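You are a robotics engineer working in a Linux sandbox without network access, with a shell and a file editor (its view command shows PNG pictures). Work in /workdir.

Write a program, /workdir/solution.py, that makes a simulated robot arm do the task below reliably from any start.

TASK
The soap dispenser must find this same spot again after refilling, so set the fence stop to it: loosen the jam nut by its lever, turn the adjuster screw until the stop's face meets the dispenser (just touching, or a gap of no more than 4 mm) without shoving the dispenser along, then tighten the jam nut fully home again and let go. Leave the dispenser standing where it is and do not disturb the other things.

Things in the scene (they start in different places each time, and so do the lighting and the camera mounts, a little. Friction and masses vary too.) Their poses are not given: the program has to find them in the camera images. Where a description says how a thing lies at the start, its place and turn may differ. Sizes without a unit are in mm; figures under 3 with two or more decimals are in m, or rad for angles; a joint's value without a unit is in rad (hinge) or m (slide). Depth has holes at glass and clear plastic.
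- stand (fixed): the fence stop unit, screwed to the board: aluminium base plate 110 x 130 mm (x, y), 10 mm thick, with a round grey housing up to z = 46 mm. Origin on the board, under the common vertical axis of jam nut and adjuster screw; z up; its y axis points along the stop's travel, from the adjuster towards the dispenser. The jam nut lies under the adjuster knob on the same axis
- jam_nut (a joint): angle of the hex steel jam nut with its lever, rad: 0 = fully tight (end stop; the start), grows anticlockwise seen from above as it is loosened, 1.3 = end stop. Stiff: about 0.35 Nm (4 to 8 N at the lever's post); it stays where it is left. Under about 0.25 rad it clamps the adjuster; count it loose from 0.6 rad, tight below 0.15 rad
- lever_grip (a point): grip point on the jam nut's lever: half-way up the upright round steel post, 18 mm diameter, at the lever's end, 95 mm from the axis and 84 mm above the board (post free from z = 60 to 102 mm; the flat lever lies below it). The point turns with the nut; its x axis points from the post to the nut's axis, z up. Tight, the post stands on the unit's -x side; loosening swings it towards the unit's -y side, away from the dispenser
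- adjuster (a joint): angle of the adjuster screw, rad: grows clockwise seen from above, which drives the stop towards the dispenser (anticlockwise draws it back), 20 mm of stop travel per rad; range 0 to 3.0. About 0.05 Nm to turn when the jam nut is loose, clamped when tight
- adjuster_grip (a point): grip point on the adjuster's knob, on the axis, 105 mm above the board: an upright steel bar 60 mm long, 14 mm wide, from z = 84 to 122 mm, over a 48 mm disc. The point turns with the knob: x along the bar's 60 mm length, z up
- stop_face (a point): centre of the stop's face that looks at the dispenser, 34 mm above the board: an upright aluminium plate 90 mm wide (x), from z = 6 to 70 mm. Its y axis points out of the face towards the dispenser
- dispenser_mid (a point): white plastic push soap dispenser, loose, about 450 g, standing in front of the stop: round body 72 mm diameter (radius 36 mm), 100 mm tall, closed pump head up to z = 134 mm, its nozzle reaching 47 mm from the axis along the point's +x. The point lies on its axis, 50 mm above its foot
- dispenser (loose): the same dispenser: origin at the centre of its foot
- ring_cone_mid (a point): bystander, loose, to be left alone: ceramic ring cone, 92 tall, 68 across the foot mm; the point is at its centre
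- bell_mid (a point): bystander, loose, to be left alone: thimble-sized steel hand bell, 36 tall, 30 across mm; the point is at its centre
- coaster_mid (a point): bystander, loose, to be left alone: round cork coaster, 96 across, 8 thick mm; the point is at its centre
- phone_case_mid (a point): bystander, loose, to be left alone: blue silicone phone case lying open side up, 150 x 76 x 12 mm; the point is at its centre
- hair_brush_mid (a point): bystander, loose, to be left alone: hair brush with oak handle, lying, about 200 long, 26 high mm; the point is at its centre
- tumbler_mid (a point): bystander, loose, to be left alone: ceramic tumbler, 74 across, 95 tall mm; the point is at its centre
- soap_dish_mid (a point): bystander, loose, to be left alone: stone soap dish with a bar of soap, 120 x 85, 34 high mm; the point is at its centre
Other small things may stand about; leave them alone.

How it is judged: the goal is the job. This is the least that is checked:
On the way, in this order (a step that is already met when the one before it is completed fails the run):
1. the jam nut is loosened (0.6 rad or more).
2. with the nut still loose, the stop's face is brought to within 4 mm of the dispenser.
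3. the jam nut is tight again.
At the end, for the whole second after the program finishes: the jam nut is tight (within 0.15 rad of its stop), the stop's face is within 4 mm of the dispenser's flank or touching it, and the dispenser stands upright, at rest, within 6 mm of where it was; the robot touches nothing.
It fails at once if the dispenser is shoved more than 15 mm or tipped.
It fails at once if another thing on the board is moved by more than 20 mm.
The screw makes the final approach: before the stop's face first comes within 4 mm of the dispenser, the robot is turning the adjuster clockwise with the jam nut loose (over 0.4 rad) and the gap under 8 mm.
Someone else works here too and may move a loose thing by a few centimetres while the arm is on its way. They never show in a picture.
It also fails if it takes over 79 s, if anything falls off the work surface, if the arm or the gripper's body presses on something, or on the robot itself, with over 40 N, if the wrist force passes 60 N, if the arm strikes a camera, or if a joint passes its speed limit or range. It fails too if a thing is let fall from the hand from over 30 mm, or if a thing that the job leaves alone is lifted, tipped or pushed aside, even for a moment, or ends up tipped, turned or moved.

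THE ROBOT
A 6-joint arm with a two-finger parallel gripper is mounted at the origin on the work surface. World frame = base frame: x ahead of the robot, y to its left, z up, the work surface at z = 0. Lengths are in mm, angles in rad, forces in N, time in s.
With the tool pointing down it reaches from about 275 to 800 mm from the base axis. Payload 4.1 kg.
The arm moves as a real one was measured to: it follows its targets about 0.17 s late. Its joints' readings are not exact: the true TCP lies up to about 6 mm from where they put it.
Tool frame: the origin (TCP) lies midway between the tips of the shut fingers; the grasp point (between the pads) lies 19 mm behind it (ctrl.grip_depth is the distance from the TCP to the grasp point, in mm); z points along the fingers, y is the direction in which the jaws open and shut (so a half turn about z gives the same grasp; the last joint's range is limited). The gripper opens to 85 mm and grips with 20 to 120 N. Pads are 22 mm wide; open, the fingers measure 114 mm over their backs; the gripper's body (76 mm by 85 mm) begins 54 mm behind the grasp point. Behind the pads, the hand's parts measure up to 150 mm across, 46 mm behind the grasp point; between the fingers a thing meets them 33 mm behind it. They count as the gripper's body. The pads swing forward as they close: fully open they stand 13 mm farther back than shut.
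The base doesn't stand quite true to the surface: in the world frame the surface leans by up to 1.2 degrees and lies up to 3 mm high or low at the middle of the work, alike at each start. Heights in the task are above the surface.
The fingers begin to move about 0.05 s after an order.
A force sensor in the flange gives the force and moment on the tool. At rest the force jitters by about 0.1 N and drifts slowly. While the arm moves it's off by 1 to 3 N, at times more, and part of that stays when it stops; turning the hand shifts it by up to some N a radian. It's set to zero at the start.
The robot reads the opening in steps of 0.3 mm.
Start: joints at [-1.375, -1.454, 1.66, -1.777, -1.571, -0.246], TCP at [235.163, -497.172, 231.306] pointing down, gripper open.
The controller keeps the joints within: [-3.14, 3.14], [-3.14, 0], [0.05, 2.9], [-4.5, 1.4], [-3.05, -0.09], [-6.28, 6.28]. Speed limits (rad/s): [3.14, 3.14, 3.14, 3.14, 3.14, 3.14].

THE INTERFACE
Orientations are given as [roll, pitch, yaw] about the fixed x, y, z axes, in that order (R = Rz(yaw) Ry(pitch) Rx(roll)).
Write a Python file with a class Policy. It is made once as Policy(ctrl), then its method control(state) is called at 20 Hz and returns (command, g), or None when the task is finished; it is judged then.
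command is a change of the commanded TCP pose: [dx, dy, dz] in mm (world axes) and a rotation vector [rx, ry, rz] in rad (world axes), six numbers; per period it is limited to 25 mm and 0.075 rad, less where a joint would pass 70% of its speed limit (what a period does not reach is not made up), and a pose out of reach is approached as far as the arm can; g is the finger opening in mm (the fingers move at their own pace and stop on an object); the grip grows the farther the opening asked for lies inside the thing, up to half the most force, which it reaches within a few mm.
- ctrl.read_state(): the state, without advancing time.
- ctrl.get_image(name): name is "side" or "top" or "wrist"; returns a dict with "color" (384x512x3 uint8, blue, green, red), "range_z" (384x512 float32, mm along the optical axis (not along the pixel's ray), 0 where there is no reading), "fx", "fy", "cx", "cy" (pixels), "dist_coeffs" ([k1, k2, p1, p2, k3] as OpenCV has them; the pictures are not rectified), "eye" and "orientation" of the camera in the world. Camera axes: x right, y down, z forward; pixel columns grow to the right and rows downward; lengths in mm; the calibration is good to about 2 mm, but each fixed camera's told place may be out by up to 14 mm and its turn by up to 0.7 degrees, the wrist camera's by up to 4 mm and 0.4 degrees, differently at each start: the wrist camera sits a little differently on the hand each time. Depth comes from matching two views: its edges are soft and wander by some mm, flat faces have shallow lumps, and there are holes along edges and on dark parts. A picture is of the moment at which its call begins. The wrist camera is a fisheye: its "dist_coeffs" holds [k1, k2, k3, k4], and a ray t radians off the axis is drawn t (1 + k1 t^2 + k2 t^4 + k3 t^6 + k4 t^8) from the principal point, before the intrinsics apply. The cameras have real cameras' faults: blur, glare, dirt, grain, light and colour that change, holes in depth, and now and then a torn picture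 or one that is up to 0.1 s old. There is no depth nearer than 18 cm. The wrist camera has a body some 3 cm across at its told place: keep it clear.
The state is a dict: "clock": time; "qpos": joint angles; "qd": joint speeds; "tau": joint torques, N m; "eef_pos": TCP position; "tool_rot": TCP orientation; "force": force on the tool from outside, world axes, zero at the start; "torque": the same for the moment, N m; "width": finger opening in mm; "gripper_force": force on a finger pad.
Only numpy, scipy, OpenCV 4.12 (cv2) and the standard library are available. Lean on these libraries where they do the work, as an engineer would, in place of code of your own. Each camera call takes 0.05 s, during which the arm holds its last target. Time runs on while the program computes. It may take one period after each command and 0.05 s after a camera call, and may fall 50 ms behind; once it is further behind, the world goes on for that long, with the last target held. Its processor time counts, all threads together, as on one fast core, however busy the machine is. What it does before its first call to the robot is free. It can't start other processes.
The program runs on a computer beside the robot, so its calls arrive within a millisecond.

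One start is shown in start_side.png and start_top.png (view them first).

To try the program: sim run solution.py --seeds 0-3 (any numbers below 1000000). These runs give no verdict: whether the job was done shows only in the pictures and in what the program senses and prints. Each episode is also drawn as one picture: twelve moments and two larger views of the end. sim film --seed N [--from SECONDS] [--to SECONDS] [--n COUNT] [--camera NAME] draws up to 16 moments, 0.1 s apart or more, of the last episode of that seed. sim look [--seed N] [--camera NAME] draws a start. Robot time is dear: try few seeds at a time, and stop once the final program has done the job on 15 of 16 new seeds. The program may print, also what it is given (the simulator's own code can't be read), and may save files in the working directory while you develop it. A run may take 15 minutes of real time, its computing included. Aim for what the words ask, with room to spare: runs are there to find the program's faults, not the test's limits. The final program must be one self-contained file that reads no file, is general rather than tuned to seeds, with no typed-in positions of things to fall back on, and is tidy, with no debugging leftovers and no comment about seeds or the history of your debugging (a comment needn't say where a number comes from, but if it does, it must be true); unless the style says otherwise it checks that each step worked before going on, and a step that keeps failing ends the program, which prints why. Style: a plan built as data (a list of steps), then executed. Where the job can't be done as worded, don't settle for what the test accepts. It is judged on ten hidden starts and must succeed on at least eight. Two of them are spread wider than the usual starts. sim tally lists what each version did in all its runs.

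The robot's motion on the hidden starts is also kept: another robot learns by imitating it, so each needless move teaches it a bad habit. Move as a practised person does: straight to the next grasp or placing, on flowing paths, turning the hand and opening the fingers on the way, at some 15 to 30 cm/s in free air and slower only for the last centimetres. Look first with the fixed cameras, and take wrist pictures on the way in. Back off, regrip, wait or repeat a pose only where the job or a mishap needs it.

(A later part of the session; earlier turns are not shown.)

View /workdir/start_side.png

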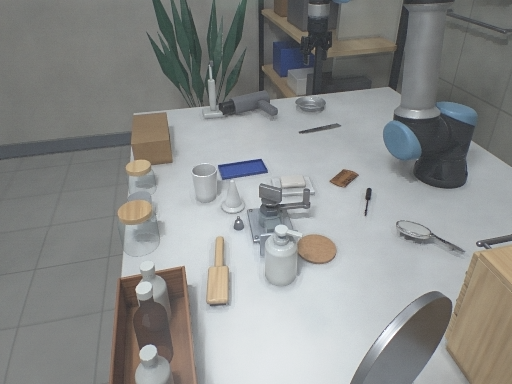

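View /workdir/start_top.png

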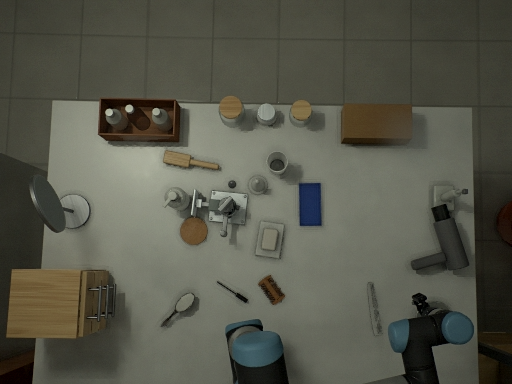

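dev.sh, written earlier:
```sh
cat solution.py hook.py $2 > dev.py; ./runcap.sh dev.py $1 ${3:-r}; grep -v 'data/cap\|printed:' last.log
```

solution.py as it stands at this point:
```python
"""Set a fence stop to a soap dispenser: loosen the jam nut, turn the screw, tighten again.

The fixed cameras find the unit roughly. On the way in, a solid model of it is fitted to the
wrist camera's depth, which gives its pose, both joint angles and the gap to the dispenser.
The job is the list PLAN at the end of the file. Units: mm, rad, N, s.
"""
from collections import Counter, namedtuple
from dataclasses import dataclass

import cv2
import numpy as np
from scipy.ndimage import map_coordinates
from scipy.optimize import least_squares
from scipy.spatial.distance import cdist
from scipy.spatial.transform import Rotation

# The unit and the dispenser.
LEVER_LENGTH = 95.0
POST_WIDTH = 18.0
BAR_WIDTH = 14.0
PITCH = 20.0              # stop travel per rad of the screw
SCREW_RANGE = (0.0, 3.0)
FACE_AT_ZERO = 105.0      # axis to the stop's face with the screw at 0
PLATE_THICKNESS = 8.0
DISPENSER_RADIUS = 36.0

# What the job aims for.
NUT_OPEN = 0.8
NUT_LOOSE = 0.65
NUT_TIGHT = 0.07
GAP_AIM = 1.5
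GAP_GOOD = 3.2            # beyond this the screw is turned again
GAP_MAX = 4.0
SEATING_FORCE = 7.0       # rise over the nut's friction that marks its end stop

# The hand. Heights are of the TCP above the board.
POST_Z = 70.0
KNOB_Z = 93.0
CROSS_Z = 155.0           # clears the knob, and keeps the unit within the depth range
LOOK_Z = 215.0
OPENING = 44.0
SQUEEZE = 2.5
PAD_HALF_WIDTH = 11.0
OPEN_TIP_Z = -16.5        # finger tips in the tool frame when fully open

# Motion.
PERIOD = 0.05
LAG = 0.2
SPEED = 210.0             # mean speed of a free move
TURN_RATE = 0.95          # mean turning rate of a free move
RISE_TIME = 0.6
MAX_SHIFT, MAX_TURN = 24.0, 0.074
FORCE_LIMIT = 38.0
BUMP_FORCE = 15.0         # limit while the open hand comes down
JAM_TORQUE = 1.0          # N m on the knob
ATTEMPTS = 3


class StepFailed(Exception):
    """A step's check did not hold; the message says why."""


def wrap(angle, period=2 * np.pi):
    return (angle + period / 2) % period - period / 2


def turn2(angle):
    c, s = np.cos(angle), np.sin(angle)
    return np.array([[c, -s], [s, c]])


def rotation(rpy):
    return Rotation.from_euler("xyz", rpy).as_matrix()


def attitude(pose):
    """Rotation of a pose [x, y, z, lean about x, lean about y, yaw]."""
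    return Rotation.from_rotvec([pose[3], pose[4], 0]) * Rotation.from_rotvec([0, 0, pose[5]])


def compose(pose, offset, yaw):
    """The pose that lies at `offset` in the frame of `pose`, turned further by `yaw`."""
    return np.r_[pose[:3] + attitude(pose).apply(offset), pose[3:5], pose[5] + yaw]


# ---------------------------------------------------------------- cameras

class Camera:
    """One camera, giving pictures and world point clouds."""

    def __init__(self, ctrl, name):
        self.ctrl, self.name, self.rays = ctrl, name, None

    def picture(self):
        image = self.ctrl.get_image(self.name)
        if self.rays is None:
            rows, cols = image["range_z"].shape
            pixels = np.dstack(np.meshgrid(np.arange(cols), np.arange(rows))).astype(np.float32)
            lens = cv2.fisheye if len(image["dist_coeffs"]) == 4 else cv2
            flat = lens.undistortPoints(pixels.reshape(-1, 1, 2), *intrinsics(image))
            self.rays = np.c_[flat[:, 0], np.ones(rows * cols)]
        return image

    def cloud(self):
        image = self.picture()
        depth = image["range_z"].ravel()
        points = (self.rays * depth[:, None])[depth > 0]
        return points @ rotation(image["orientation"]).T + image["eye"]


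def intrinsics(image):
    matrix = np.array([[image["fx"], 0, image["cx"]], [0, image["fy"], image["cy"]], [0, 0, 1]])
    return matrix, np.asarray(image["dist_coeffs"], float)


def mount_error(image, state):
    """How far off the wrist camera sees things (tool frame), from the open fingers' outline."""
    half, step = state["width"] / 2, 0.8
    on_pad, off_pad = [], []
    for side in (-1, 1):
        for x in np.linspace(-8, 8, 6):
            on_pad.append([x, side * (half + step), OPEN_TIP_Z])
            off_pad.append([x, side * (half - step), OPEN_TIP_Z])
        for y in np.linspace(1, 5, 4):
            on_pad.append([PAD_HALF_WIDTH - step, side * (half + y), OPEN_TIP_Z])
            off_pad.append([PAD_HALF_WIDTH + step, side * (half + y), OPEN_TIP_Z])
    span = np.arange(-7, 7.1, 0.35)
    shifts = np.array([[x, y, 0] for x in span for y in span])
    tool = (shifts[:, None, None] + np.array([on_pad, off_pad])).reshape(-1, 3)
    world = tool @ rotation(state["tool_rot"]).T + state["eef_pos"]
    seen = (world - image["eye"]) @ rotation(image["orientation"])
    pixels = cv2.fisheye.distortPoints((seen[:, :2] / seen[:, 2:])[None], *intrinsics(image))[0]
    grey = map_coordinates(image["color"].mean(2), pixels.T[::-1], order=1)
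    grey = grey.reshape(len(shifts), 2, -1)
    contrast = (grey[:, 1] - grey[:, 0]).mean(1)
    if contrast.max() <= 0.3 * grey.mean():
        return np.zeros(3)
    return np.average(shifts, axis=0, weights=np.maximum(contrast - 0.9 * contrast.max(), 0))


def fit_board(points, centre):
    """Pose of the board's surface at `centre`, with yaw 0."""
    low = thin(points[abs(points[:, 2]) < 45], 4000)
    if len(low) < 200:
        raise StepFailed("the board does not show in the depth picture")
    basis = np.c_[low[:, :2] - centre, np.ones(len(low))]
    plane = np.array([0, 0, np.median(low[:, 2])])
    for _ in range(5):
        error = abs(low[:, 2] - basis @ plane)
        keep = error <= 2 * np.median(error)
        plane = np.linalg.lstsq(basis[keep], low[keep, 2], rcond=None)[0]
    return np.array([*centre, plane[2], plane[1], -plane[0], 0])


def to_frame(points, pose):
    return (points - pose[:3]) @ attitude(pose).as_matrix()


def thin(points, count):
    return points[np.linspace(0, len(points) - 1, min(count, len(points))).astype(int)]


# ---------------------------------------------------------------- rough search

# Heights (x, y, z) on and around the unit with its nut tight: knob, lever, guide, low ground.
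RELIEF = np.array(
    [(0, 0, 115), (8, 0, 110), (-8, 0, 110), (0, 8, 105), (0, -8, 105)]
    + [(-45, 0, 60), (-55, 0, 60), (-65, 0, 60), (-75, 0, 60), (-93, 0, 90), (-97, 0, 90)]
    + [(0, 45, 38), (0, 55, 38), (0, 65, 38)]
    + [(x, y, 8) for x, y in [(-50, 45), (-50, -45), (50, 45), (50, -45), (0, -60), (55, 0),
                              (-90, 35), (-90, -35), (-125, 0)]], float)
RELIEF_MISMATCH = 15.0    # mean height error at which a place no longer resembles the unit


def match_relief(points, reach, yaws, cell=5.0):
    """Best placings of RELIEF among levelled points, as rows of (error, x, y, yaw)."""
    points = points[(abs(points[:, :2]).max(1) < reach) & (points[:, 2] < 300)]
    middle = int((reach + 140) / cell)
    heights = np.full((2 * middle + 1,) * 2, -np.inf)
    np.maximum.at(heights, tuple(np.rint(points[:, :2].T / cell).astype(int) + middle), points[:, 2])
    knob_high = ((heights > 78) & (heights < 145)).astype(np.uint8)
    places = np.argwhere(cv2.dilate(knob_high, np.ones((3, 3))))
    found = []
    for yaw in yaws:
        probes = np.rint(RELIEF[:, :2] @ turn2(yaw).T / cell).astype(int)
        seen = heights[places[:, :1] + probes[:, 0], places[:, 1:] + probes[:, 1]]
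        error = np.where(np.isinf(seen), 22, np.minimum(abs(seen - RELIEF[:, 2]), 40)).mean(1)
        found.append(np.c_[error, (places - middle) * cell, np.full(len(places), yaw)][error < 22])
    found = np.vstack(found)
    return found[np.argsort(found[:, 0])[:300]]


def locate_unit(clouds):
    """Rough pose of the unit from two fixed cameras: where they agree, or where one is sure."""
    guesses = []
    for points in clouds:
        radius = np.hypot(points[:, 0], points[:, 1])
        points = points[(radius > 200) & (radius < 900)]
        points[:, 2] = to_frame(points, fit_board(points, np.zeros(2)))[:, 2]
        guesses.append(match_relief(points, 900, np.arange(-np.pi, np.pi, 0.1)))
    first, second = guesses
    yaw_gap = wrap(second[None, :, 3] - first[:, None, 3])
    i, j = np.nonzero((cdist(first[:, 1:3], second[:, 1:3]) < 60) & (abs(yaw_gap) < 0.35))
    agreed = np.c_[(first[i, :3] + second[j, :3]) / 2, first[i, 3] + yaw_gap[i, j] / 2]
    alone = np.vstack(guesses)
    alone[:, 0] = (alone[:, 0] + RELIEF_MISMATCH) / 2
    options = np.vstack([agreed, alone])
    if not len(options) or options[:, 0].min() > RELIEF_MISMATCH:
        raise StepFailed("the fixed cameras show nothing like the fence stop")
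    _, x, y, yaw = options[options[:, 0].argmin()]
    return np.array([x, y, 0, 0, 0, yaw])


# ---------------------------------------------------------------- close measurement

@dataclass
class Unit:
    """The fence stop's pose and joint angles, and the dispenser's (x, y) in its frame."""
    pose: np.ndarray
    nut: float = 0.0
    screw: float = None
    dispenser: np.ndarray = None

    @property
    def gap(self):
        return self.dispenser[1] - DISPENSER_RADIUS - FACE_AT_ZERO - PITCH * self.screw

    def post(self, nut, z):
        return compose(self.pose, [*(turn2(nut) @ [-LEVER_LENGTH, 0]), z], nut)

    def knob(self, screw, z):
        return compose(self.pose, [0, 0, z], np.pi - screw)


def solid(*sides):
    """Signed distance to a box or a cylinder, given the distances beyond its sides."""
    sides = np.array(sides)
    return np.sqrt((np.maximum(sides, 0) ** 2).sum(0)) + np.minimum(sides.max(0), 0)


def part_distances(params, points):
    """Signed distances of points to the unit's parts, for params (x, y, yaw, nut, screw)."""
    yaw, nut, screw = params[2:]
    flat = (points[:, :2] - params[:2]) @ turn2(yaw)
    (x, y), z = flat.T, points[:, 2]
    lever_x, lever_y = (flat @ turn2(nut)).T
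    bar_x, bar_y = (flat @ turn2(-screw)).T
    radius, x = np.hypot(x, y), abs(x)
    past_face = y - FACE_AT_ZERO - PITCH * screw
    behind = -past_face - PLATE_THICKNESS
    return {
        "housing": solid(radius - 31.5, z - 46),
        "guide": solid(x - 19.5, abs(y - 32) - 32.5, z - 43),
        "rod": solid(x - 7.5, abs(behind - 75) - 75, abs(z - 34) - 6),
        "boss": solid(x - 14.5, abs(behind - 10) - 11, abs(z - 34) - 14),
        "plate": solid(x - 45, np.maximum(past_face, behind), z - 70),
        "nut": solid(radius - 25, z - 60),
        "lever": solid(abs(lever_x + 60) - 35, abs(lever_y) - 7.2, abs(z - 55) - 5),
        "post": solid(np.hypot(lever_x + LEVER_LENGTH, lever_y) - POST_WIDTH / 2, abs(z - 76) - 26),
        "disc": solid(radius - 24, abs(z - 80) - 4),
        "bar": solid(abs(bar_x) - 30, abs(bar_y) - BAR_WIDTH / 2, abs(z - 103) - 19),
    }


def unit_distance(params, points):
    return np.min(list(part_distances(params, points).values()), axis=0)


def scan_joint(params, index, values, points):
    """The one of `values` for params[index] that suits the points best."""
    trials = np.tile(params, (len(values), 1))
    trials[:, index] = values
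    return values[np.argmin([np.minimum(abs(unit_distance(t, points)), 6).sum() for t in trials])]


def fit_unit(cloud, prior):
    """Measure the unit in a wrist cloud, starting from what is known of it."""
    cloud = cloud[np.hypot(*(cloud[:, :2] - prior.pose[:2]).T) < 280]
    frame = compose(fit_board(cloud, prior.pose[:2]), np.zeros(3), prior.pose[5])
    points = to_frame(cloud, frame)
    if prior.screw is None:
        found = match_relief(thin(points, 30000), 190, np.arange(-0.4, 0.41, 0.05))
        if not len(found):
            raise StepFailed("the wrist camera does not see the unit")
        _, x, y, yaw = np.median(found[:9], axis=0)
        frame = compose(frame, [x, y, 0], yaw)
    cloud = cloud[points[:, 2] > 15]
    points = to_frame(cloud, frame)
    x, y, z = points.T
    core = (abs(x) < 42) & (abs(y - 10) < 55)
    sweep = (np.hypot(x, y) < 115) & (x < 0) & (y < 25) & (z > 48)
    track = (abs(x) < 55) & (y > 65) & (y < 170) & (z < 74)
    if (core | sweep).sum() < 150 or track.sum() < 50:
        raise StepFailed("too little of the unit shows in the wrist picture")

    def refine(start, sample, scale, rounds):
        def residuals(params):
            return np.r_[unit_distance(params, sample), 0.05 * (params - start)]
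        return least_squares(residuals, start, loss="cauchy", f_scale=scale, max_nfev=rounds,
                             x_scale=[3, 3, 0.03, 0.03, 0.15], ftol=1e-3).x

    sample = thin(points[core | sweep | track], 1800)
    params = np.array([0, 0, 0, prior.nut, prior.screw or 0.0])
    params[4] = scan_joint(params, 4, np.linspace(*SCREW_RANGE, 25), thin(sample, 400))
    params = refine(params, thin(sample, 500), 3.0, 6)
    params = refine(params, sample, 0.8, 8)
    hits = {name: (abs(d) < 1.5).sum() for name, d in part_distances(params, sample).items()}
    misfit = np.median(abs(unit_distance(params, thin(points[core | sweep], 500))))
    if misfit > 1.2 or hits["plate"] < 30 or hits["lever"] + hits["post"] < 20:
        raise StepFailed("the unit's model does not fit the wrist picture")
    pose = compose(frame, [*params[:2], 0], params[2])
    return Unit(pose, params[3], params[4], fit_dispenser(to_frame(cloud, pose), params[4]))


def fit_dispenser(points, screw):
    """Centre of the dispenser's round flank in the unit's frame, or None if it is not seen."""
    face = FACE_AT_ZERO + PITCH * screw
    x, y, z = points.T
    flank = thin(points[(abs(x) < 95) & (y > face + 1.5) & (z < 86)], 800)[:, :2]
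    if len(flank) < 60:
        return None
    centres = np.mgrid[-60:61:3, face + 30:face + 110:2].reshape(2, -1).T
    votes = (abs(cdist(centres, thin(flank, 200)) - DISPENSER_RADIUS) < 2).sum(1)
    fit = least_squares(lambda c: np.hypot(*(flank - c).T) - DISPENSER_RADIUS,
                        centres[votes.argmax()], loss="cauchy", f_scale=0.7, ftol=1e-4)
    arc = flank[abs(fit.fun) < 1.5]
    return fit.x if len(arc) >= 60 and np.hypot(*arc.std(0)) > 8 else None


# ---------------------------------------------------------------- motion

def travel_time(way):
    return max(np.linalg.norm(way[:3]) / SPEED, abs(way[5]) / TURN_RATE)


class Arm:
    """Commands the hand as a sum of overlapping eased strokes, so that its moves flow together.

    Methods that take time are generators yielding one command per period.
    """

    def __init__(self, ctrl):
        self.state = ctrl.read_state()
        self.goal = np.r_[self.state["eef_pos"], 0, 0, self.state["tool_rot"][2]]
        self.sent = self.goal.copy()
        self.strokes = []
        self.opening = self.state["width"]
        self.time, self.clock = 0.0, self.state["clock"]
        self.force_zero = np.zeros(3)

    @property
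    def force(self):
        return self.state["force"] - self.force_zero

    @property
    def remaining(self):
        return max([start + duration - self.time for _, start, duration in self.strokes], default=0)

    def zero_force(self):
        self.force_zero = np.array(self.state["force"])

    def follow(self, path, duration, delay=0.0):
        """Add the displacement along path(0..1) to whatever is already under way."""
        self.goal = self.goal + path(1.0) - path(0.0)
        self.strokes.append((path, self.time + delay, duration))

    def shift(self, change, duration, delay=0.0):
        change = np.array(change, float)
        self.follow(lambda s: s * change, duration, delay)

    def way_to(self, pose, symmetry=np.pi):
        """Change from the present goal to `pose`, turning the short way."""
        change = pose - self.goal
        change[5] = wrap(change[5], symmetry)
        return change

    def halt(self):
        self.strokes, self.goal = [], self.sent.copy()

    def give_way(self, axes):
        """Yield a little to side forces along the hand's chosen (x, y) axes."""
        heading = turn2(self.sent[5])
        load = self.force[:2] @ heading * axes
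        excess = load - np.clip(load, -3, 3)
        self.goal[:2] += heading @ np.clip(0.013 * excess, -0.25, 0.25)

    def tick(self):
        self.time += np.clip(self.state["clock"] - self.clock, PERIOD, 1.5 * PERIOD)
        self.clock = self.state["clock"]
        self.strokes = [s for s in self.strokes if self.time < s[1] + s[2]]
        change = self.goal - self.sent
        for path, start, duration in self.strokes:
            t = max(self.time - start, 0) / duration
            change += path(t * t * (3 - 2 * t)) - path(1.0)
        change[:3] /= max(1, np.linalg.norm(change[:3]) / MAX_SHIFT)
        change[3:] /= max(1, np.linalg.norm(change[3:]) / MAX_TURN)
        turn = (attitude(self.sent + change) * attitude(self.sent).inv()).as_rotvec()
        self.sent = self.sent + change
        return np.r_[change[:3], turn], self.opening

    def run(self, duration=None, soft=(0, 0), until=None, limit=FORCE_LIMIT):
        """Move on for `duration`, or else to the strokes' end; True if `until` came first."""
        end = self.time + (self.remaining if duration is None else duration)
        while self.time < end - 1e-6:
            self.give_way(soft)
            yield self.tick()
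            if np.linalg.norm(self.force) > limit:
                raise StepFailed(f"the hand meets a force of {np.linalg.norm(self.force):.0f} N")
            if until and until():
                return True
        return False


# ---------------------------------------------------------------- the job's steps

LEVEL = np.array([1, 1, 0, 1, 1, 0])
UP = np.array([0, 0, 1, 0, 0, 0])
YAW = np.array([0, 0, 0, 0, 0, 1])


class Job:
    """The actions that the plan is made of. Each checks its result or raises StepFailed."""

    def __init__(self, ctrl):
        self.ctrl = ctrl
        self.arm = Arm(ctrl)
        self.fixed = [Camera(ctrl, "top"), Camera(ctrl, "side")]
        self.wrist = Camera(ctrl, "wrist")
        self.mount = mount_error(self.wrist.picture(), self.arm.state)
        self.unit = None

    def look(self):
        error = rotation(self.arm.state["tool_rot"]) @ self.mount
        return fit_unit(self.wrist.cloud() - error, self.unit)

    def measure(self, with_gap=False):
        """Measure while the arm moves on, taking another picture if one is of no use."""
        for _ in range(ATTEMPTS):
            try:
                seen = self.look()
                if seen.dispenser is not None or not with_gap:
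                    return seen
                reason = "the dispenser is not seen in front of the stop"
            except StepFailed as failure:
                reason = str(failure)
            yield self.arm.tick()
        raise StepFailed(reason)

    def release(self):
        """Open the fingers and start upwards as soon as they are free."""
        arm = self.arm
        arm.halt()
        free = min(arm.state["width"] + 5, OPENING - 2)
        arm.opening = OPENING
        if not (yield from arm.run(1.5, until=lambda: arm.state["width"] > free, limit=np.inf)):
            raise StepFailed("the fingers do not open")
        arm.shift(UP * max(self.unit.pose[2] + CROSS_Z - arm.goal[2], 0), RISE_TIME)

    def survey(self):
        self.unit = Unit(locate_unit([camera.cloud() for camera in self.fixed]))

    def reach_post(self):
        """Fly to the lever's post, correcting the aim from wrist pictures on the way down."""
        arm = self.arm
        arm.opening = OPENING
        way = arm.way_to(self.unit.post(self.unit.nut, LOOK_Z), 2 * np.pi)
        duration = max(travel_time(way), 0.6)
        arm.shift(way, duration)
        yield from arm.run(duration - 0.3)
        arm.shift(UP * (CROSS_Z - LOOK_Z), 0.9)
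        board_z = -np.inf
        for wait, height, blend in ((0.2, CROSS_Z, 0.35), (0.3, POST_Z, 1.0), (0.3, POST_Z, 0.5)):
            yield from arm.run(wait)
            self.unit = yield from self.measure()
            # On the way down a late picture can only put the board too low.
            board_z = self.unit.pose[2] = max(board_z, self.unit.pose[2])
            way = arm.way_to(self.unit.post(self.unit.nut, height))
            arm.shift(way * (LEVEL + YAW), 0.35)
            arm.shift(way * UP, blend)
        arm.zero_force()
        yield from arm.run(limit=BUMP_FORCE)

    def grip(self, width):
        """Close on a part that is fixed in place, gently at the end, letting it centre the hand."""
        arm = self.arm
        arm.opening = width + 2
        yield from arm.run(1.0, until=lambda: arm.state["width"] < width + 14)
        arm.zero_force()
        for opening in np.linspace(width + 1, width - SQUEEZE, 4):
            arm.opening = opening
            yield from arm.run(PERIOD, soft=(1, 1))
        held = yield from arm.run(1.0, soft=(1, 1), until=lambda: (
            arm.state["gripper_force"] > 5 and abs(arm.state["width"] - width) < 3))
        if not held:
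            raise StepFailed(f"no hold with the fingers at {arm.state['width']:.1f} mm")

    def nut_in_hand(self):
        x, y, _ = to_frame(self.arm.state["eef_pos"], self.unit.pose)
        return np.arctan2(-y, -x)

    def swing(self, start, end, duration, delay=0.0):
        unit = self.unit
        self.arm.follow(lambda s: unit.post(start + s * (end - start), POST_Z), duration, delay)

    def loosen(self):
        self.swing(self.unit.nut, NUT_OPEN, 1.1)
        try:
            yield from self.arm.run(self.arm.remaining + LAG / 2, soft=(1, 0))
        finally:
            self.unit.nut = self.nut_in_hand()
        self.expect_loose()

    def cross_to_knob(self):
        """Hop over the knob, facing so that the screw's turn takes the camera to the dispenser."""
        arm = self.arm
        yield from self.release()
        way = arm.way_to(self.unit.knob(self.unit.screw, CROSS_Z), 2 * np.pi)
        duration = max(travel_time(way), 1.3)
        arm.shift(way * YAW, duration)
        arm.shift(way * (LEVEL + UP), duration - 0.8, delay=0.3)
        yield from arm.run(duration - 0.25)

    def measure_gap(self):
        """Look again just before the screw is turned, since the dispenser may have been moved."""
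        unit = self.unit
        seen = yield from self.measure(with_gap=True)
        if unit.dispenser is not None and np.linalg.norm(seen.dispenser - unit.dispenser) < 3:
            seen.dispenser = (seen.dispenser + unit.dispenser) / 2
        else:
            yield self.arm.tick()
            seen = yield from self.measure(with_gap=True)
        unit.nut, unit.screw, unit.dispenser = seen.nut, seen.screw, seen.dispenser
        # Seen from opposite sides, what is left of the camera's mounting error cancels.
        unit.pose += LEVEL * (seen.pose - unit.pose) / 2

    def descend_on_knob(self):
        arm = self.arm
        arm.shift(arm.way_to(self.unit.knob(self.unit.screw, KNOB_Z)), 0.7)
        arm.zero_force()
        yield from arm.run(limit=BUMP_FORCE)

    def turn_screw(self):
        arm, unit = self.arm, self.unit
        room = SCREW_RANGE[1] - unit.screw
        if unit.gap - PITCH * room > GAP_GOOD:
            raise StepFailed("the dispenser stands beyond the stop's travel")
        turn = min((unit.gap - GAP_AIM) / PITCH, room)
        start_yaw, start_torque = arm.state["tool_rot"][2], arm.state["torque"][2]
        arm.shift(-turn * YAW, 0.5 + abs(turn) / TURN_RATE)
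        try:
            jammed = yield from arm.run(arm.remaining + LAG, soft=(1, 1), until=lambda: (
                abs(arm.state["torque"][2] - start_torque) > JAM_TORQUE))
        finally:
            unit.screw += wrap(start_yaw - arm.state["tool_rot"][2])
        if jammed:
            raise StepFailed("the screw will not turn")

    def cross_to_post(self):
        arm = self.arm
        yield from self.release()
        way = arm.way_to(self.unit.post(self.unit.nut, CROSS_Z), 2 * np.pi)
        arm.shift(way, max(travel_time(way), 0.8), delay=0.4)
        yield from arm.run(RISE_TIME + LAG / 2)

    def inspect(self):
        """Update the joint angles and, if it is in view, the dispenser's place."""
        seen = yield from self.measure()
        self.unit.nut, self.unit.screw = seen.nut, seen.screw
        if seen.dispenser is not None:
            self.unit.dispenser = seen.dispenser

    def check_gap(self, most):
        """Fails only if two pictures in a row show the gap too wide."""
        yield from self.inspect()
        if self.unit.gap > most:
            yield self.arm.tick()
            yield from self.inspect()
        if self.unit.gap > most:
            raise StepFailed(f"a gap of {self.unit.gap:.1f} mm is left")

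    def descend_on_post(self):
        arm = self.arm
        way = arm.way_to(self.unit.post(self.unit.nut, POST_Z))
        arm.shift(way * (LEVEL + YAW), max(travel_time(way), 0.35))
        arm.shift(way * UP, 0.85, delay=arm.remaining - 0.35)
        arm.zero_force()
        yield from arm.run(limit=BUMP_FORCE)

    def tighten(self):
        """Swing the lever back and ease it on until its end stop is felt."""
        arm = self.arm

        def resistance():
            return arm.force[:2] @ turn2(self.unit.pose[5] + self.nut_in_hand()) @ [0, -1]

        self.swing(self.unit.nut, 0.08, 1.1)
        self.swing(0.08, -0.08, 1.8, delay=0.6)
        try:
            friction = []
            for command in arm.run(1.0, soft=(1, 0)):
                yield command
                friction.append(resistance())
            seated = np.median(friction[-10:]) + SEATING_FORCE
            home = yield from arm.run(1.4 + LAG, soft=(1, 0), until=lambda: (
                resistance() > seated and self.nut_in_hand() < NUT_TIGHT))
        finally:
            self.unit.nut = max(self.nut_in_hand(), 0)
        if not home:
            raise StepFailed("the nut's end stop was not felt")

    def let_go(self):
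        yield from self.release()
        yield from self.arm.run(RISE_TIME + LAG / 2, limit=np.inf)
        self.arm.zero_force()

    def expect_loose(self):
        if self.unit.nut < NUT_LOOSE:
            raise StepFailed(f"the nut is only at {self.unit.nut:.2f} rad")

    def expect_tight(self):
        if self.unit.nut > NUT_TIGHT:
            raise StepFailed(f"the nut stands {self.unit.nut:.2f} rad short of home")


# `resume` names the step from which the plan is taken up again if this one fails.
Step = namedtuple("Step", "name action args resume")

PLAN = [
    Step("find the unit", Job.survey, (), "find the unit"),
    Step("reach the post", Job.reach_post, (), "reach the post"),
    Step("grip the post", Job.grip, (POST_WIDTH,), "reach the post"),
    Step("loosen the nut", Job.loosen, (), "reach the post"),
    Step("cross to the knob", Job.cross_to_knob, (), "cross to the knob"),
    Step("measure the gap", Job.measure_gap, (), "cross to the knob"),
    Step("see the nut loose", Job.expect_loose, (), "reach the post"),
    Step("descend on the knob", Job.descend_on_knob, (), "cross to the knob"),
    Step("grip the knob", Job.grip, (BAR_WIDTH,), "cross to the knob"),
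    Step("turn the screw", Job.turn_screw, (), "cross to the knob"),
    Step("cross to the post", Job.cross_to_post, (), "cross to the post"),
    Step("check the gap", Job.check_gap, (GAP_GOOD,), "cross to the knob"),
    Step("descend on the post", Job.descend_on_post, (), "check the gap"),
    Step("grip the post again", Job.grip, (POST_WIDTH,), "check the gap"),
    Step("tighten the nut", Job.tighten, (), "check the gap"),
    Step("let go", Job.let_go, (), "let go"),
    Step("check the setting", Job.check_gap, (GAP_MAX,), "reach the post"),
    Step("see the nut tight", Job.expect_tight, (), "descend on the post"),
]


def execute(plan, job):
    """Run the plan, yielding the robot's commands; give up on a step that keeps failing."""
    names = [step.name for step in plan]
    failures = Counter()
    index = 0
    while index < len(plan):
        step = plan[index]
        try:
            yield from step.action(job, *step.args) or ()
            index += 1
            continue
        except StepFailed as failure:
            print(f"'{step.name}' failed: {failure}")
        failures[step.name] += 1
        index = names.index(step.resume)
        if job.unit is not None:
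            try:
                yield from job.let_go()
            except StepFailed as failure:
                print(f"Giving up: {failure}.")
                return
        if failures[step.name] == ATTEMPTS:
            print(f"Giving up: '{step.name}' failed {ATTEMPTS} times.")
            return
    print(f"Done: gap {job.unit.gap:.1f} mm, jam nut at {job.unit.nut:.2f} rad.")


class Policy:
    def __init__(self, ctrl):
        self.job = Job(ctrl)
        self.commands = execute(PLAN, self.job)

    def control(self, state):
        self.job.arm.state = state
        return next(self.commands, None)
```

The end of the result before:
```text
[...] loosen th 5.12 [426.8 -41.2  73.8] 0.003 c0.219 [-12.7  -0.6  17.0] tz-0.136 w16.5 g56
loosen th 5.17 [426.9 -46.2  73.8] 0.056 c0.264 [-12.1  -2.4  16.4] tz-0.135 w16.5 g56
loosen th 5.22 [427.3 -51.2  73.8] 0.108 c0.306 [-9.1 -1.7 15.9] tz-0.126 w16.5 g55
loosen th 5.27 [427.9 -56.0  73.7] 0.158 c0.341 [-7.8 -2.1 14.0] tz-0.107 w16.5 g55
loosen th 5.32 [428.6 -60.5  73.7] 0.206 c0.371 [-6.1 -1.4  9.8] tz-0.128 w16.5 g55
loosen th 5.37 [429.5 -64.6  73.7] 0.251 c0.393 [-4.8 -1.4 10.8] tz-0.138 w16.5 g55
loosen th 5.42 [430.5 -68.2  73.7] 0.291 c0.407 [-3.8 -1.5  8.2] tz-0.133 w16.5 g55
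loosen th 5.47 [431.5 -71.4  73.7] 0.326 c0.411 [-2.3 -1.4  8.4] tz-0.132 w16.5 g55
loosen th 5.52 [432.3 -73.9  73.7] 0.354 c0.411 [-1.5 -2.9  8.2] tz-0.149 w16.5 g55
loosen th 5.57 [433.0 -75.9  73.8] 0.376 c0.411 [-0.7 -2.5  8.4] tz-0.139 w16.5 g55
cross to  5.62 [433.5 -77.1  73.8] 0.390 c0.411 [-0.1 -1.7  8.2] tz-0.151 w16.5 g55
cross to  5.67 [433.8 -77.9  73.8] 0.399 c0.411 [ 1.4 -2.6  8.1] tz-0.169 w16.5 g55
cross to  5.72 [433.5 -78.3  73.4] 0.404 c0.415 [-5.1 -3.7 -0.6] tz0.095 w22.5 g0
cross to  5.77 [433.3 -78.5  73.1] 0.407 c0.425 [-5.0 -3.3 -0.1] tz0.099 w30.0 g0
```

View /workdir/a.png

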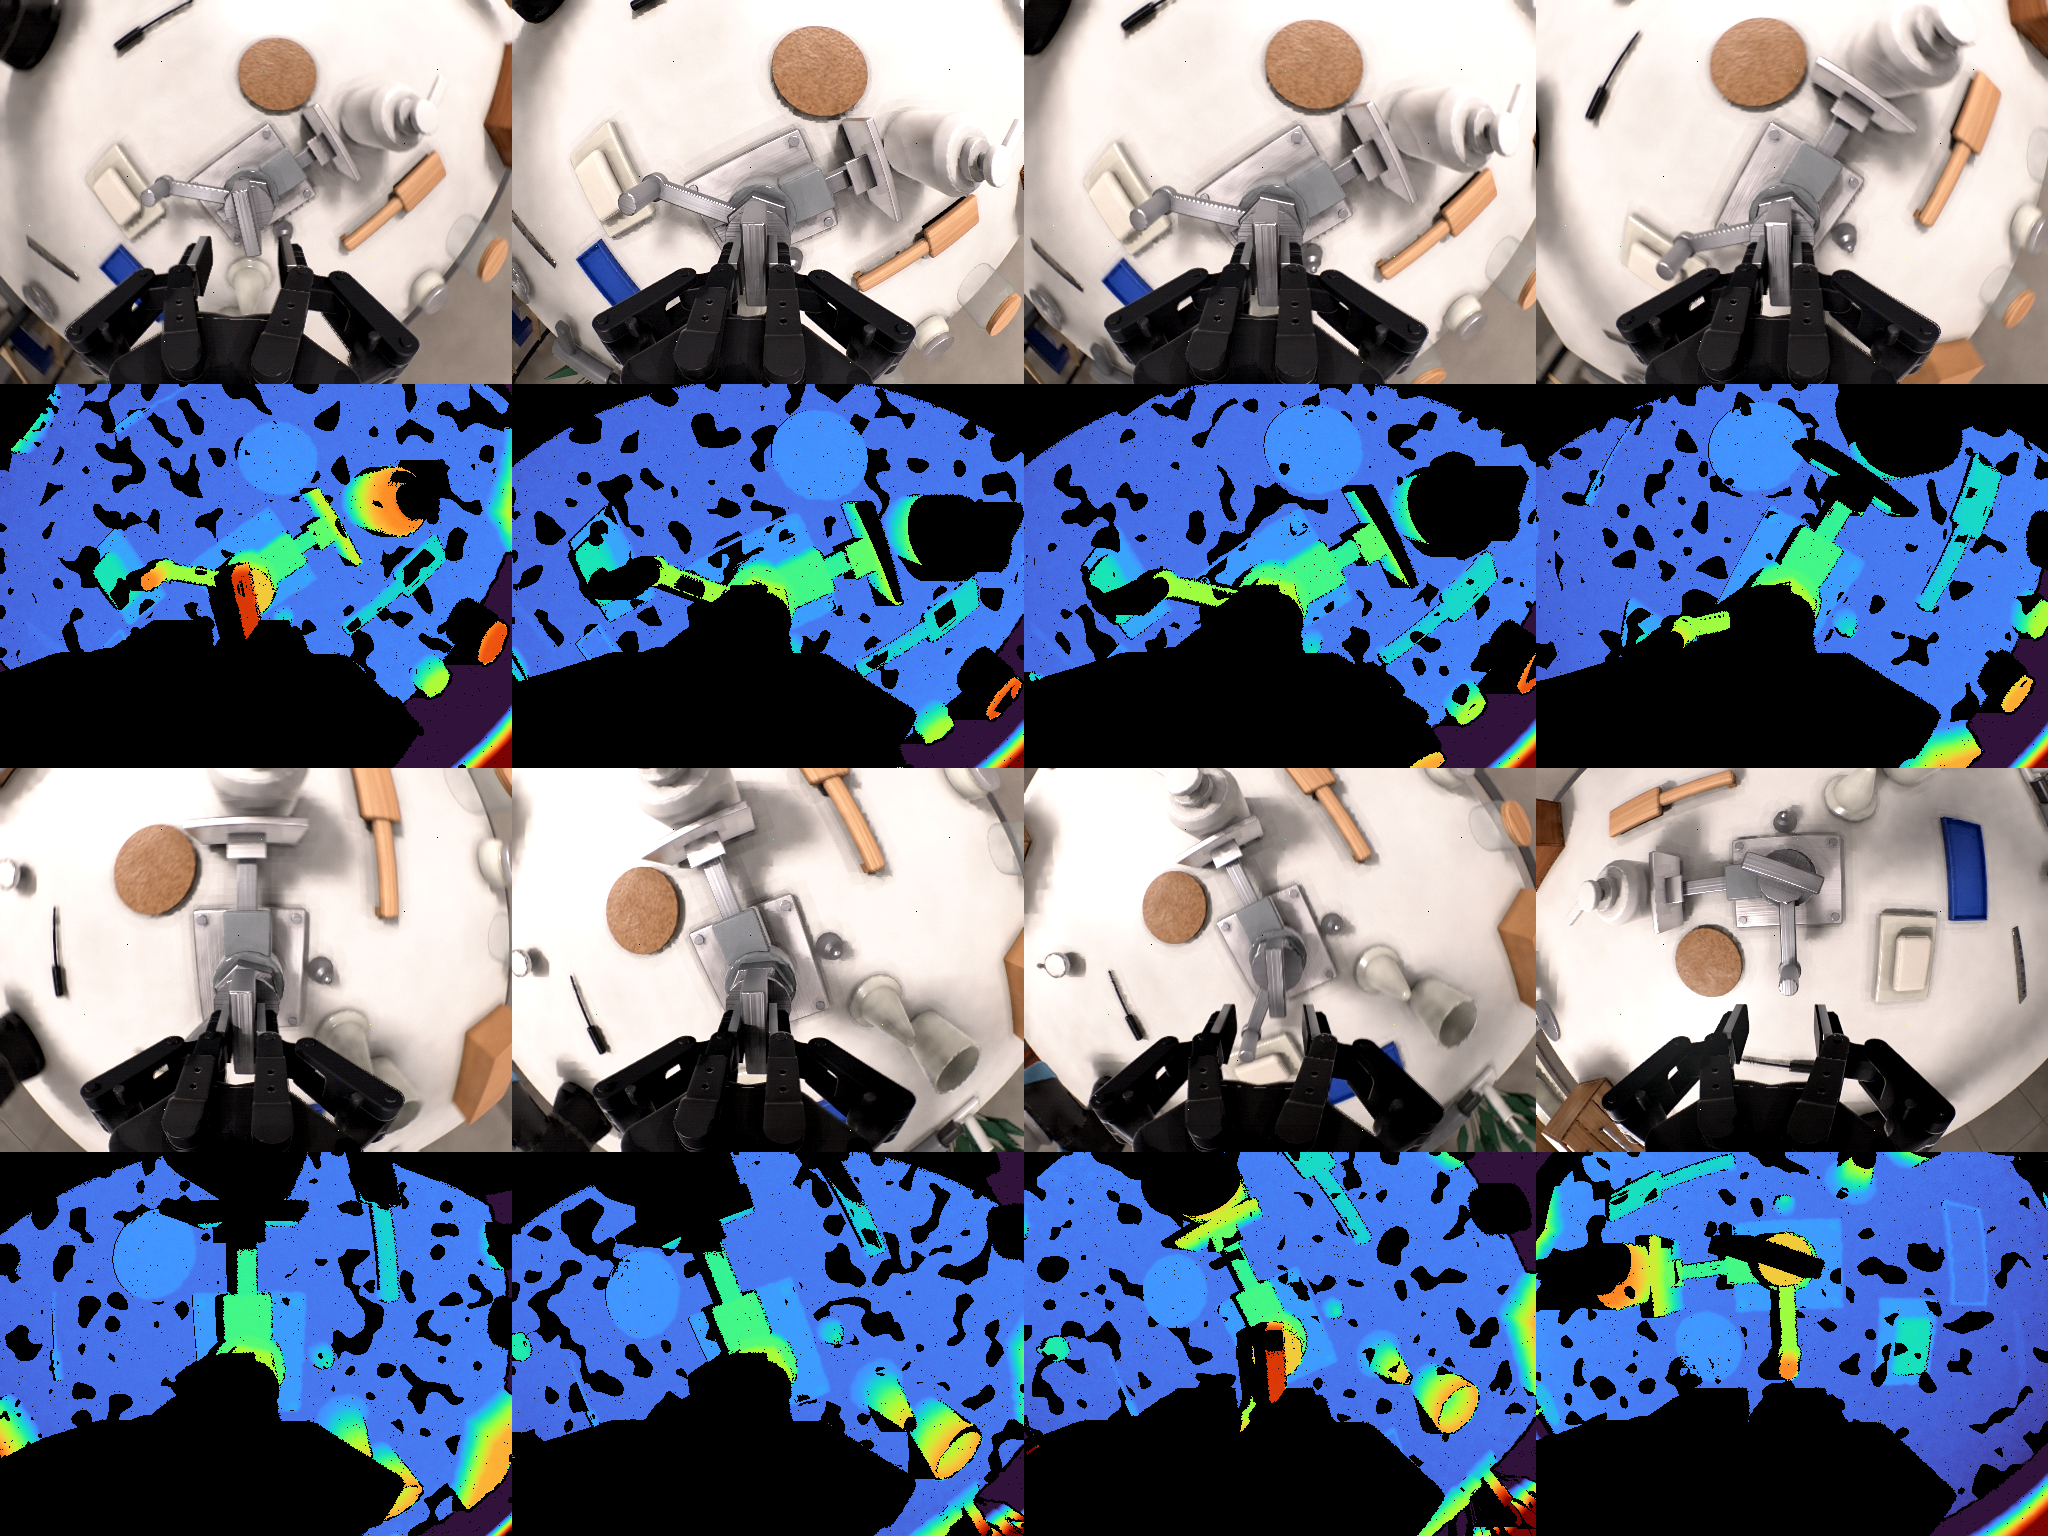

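```bash
cd /workdir; python3 - <<'E'
s=open('solution.py').read()
def rep(a,b):
    global s
    assert s.count(a)==1,a
    s=s.replace(a,b)
rep("SQUEEZE = 2.5","SQUEEZE = 1.6")
rep("GAP_AIM = 1.5","GAP_AIM = 1.9")
rep("GAP_GOOD = 3.2","GAP_GOOD = 3.5")
rep('''    def turn_screw(self):
        arm, unit = self.arm, self.unit
''','''    def glance(self):
        """From the knob only the dispenser's foot shows: enough to tell if it has been moved."""
        with suppress(StepFailed):
            place = self.look().dispenser
            if place is not None and np.linalg.norm(place - self.unit.dispenser) > 5:
                self.unit.dispenser = place

    def turn_screw(self):
        arm, unit = self.arm, self.unit
        self.glance()
''')
rep("from dataclasses","from contextlib import suppress\nfrom dataclasses")
open('solution.py','w').write(s)
E
sh dev.sh 10-17
```

```text
seed 10: ran (17.52 s, 0.07 s of it while the program computed)
  peaks (forces smoothed over 0.04 s; joint_speed as a share of its limit): {'wrist_N': 18.45, 'joint_speed': 0.42}
    coarse [605.     30.      0.      0.      0.     -0.242] mount [-1.666 -3.173  0.   ] t 0.05
      reach the post    t3.07 z214 [613.3  13.5   3.4] [ 0.007 -0.016 -0.288] nut 0.006 screw 0.364 [ -0.4 167.3] gap 19.03 cpu 41
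      reach the post    t3.42 z194 [613.7  13.    3.2] [ 0.007 -0.016 -0.282] nut 0.001 screw 0.377 [ -0.  167.9] gap 19.32 cpu 34
      reach the post    t3.77 z158 [613.5  12.8   3.1] [ 0.007 -0.016 -0.279] nut -0.005 screw 0.368 [  0.3 167.9] gap 19.56 cpu 34
      measure the gap   t8.02 z158 [615.6  12.6   3.2] [ 0.001 -0.012 -0.28 ] nut 0.786 screw 0.366 [  0.6 167.7] gap 19.39 cpu 34
      turn the screw    t9.22 z97 [615.9  13.    3.1] [ 0.    -0.013 -0.277] nut 0.776 screw 0.361 [  0.7 168.1] gap 19.87 cpu 36
      check the gap     t11.72 z154 [615.4  12.    3.2] [ 0.003 -0.011 -0.274] nut 0.766 screw 1.237 [  0.9 167.7] gap 1.96 cpu 40
      check the setting t16.17 z152 [613.6  13.1   3.2] [ 0.007 -0.016 -0.285] nut 0.007 screw 1.238 [ -0.2 168.1] gap 2.33 cpu 34
    Done: gap 2.3 mm, jam nut at 0.01 rad.
    peak F [3, 7, 14, 7, 3, 4, 5, 5, 4, 8, 18, 21, 0]
seed 11: ran (16.46 s, 0.06 s of it while the program computed)
  peaks (forces smoothed over 0.04 s; joint_speed as a share of its limit): {'wrist_N': 21.91, 'joint_speed': 0.39}
    coarse [562.5   -57.5     0.      0.      0.     -0.342] mount [-2.808  0.529  0.   ] t 0.05
      reach the post    t2.61 z214 [566.2 -61.2   0.2] [-0.003 -0.011 -0.384] nut 0.013 screw 0.673 [ -9.1 177.4] gap 22.94 cpu 44
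      reach the post    t2.96 z192 [566.1 -61.3   0.3] [-0.003 -0.011 -0.394] nut 0.013 screw 0.684 [-10.7 177.6] gap 22.93 cpu 36
      reach the post    t3.31 z155 [565.9 -61.2   0.5] [-0.003 -0.011 -0.386] nut 0.006 screw 0.720 [ -9.  177.9] gap 22.54 cpu 35
      measure the gap   t7.21 z155 [570.1 -60.6   0.7] [ 0.003 -0.021 -0.382] nut 0.783 screw 0.694 [ -9.3 178.3] gap 23.43 cpu 40
      turn the screw    t8.41 z94 [569.8 -60.6   0.9] [ 0.004 -0.02  -0.377] nut 0.766 screw 0.752 [ -8.4 178.8] gap 22.76 cpu 36
      check the gap     t11.06 z151 [568.7 -62.4   0.7] [-0.002 -0.018 -0.378] nut 0.761 screw 1.816 [ -8.3 178.6] gap 1.24 cpu 40
      check the setting t15.11 z149 [566.6 -60.4   0.6] [-0.002 -0.011 -0.377] nut 0.007 screw 1.752 [ -7.9 177.3] gap 1.23 cpu 37
    Done: gap 1.2 mm, jam nut at 0.01 rad.
    peak F [3, 9, 11, 7, 2, 6, 8, 8, 3, 9, 22, 26, 0]
seed 12: ran (16.77 s, 0.07 s of it while the program computed)
  peaks (forces smoothed over 0.04 s; joint_speed as a share of its limit): {'wrist_N': 17.66, 'joint_speed': 0.39}
    coarse [602.5   -72.5     0.      0.      0.     -0.242] mount [-0.187  0.216  0.   ] t 0.05
      reach the post    t2.62 z214 [599.6 -79.5   4.9] [ 0.005 -0.014 -0.265] nut -0.002 screw 0.543 [  7.4 177.9] gap 26.02 cpu 40
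      reach the post    t2.97 z195 [599.8 -79.9   5. ] [ 0.006 -0.014 -0.266] nut -0.000 screw 0.552 [  6.9 178.3] gap 26.24 cpu 33
      reach the post    t3.32 z160 [599.7 -79.7   5.1] [ 0.006 -0.014 -0.264] nut -0.001 screw 0.556 [  7.6 177.7] gap 25.60 cpu 33
      measure the gap   t7.37 z160 [597.2 -80.    5.2] [-0.001 -0.013 -0.27 ] nut 0.797 screw 0.582 [  5.9 178.9] gap 26.25 cpu 34
      turn the screw    t8.57 z98 [597.4 -79.7   5.3] [-0.001 -0.013 -0.267] nut 0.786 screw 0.613 [  6.8 178. ] gap 24.71 cpu 34
      check the gap     t11.37 z156 [598.3 -79.2   5.1] [ 0.003 -0.011 -0.264] nut 0.776 screw 1.811 [  7.4 178.3] gap 1.04 cpu 33
      check the setting t15.42 z154 [600.  -79.1   5.2] [ 0.005 -0.014 -0.266] nut 0.008 screw 1.765 [  6.8 177.1] gap 0.77 cpu 36
    Done: gap 0.8 mm, jam nut at 0.01 rad.
    peak F [3, 5, 16, 7, 2, 2, 5, 4, 3, 7, 15, 20, 0]
seed 13: ran (17.02 s, 0.07 s of it while the program computed)
  peaks (forces smoothed over 0.04 s; joint_speed as a share of its limit): {'wrist_N': 13.36, 'joint_speed': 0.4}
    coarse [632.5    32.5     0.      0.      0.     -0.242] mount [-1.239  2.832  0.   ] t 0.05
      reach the post    t3.12 z214 [630.5  29.1   9. ] [-0.001 -0.017 -0.189] nut -0.012 screw 0.631 [-10.6 176.8] gap 23.14 cpu 43
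      reach the post    t3.47 z196 [630.4  29.    9. ] [-0.001 -0.018 -0.186] nut -0.016 screw 0.651 [ -9.9 177.3] gap 23.25 cpu 34
      reach the post    t3.82 z164 [629.7  29.8   8.7] [-0.001 -0.018 -0.192] nut -0.006 screw 0.623 [-10.  176.6] gap 23.19 cpu 34
      measure the gap   t7.82 z164 [627.6  32.3   8.4] [ 0.008 -0.016 -0.187] nut 0.780 screw 0.620 [ -9.2 176.9] gap 23.48 cpu 34
      turn the screw    t9.02 z102 [626.9  31.3   7.9] [ 0.009 -0.015 -0.19 ] nut 0.778 screw 0.624 [ -9.7 177.6] gap 24.15 cpu 38
      check the gap     t11.72 z160 [629.   31.9   8.3] [ 0.006 -0.019 -0.2  ] nut 0.800 screw 1.681 [-11.3 177.1] gap 2.44 cpu 36
      check the setting t15.67 z158 [629.4  29.2   8.7] [-0.001 -0.018 -0.199] nut 0.000 screw 1.692 [-10.9 177.2] gap 2.37 cpu 37
    Done: gap 2.4 mm, jam nut at 0.00 rad.
    peak F [4, 7, 11, 7, 2, 6, 7, 4, 4, 6, 9, 14, 0]
seed 14: ran (16.81 s, 0.06 s of it while the program computed)
  peaks (forces smoothed over 0.04 s; joint_speed as a share of its limit): {'wrist_N': 18.85, 'joint_speed': 0.38}
    coarse [510.     -5.      0.      0.      0.      0.308] mount [-2.365  2.375  0.   ] t 0.05
      reach the post    t2.51 z214 [517.4  -4.7   5. ] [ 0.005 -0.015  0.288] nut -0.008 screw 0.374 [  3.4 172.2] gap 23.74 cpu 37
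      reach the post    t2.86 z195 [517.6  -4.6   4.8] [ 0.005 -0.015  0.289] nut -0.009 screw 0.367 [  3.8 172. ] gap 23.70 cpu 33
      reach the post    t3.21 z160 [518.   -5.3   4.7] [ 0.005 -0.014  0.286] nut -0.009 screw 0.398 [  2.8 172.8] gap 23.79 cpu 31
      measure the gap   t7.41 z160 [516.4  -8.1   4.7] [ 0.    -0.012  0.292] nut 0.780 screw 0.402 [  4.  172.9] gap 23.91 cpu 36
      turn the screw    t8.61 z98 [516.5  -8.4   4.4] [-0.    -0.013  0.287] nut 0.776 screw 0.420 [  3.7 172.8] gap 23.39 cpu 33
      check the gap     t11.31 z156 [515.9  -6.5   4.7] [ 0.003 -0.011  0.287] nut 0.780 screw 1.497 [  3.2 173.1] gap 2.18 cpu 35
      check the setting t15.46 z154 [518.1  -6.3   4.8] [ 0.005 -0.015  0.287] nut -0.020 screw 1.533 [  3.4 173.7] gap 2.07 cpu 37
    Done: gap 2.1 mm, jam nut at -0.02 rad.
    peak F [2, 14, 20, 12, 3, 5, 7, 5, 2, 8, 14, 22, 0]
seed 15: ran (17.22 s, 0.07 s of it while the program computed)
  peaks (forces smoothed over 0.04 s; joint_speed as a share of its limit): {'wrist_N': 24.36, 'joint_speed': 0.41}
    coarse [520.     32.5     0.      0.      0.     -0.242] mount [-0.901 -3.01   0.   ] t 0.05
      reach the post    t2.92 z214 [522.7  22.9   4.9] [ 0.007 -0.009 -0.369] nut 0.003 screw 0.368 [  1.4 168.4] gap 20.03 cpu 42
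      reach the post    t3.27 z195 [522.7  22.5   4.8] [ 0.008 -0.009 -0.364] nut -0.005 screw 0.396 [  2.1 168.2] gap 19.31 cpu 35
      reach the post    t3.62 z161 [523.   22.4   4.9] [ 0.008 -0.01  -0.365] nut -0.005 screw 0.371 [  2.  168.3] gap 19.90 cpu 32
      measure the gap   t7.87 z160 [521.6  21.3   5.4] [-0.004 -0.016 -0.371] nut 0.792 screw 0.410 [  1.5 168.8] gap 19.56 cpu 33
      turn the screw    t9.07 z98 [521.8  21.7   5.4] [-0.004 -0.018 -0.362] nut 0.777 screw 0.426 [  2.3 168.4] gap 18.89 cpu 33
      check the gap     t11.52 z156 [522.1  21.9   5.4] [-0.003 -0.011 -0.362] nut 0.768 screw 1.290 [  1.8 168.2] gap 1.45 cpu 40
      check the setting t15.87 z154 [523.3  22.3   5. ] [ 0.008 -0.01  -0.362] nut -0.008 screw 1.282 [  2.5 167.9] gap 1.27 cpu 38
    Done: gap 1.3 mm, jam nut at -0.01 rad.
    peak F [4, 13, 20, 6, 3, 3, 5, 3, 4, 11, 19, 27, 0]
seed 16: ran (17.32 s, 0.07 s of it while the program computed)
  peaks (forces smoothed over 0.04 s; joint_speed as a share of its limit): {'wrist_N': 15.36, 'joint_speed': 0.4}
    coarse [575.    -72.5     0.      0.      0.     -0.042] mount [-3.468 -0.18   0.   ] t 0.05
      reach the post    t2.47 z214 [581.6 -64.1   5.9] [-0.    -0.012 -0.123] nut 0.000 screw 0.118 [  2.3 166.3] gap 22.97 cpu 43
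      reach the post    t2.82 z195 [581.2 -64.    5.9] [ 0.    -0.012 -0.126] nut 0.003 screw 0.126 [  2.2 166.3] gap 22.73 cpu 31
      reach the post    t3.17 z161 [581.3 -64.3   5.8] [ 0.    -0.012 -0.125] nut -0.004 screw 0.144 [  2.5 166.9] gap 23.01 cpu 31
      measure the gap   t7.67 z161 [579.7 -62.7   6.2] [ 0.003 -0.018 -0.121] nut 0.796 screw 0.121 [  3.8 166.1] gap 22.68 cpu 39
      turn the screw    t8.87 z99 [579.3 -63.3   6. ] [ 0.004 -0.017 -0.121] nut 0.784 screw 0.143 [  3.9 166.6] gap 22.69 cpu 33
      check the gap     t11.52 z157 [580.7 -62.6   6.1] [ 0.001 -0.017 -0.123] nut 0.786 screw 1.200 [  2.7 166.8] gap 1.80 cpu 36
      check the setting t15.97 z155 [581.  -63.8   5.9] [ 0.    -0.012 -0.132] nut 0.008 screw 1.194 [  2.  166.7] gap 1.84 cpu 39
    Done: gap 1.8 mm, jam nut at 0.01 rad.
    peak F [6, 5, 11, 9, 2, 2, 6, 6, 6, 5, 14, 20, 0]
seed 17: ran (16.52 s, 0.07 s of it while the program computed)
  peaks (forces smoothed over 0.04 s; joint_speed as a share of its limit): {'wrist_N': 17.2, 'joint_speed': 0.39}
    coarse [555.    -40.      0.      0.      0.     -0.192] mount [ 0.949 -0.067  0.   ] t 0.05
      reach the post    t2.62 z214 [567.1 -39.4   6.7] [-0.001 -0.014 -0.116] nut 0.009 screw 0.522 [ -8.7 170.1] gap 18.61 cpu 42
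      reach the post    t2.98 z196 [566.8 -39.6   6.7] [-0.001 -0.014 -0.113] nut -0.002 screw 0.524 [ -8.  170.5] gap 19.01 cpu 35
      reach the post    t3.33 z162 [567.4 -39.9   6.6] [-0.001 -0.014 -0.117] nut 0.002 screw 0.557 [ -8.8 171.4] gap 19.22 cpu 33
      measure the gap   t7.38 z162 [565.3 -37.7   6.7] [ 0.004 -0.017 -0.106] nut 0.783 screw 0.554 [ -6.1 170.9] gap 18.78 cpu 37
      turn the screw    t8.57 z100 [564.5 -38.5   6.4] [ 0.005 -0.017 -0.109] nut 0.776 screw 0.594 [ -6.3 171.5] gap 18.63 cpu 37
      check the gap     t11.03 z157 [566.1 -37.3   6.7] [ 0.003 -0.017 -0.111] nut 0.785 screw 1.416 [ -6.9 170.6] gap 1.30 cpu 37
      check the setting t15.18 z156 [567.2 -39.9   6.7] [-0.001 -0.014 -0.107] nut -0.010 screw 1.423 [ -6.9 171.2] gap 1.72 cpu 39
    Done: gap 1.7 mm, jam nut at -0.01 rad.
    peak F [3, 7, 10, 7, 2, 4, 8, 5, 5, 7, 18, 18, 0]
seed 10 drawn, picture: /workdir/pics/film_29_10.png
seed 11 drawn, picture: /workdir/pics/film_29_11.png
seed 12 drawn, picture: /workdir/pics/film_29_12.png
seed 13 drawn, picture: /workdir/pics/film_29_13.png
seed 14 drawn, picture: /workdir/pics/film_29_14.png
seed 15 drawn, picture: /workdir/pics/film_29_15.png
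seed 16 drawn, picture: /workdir/pics/film_29_16.png
seed 17 drawn, picture: /workdir/pics/film_29_17.png
8 run
```

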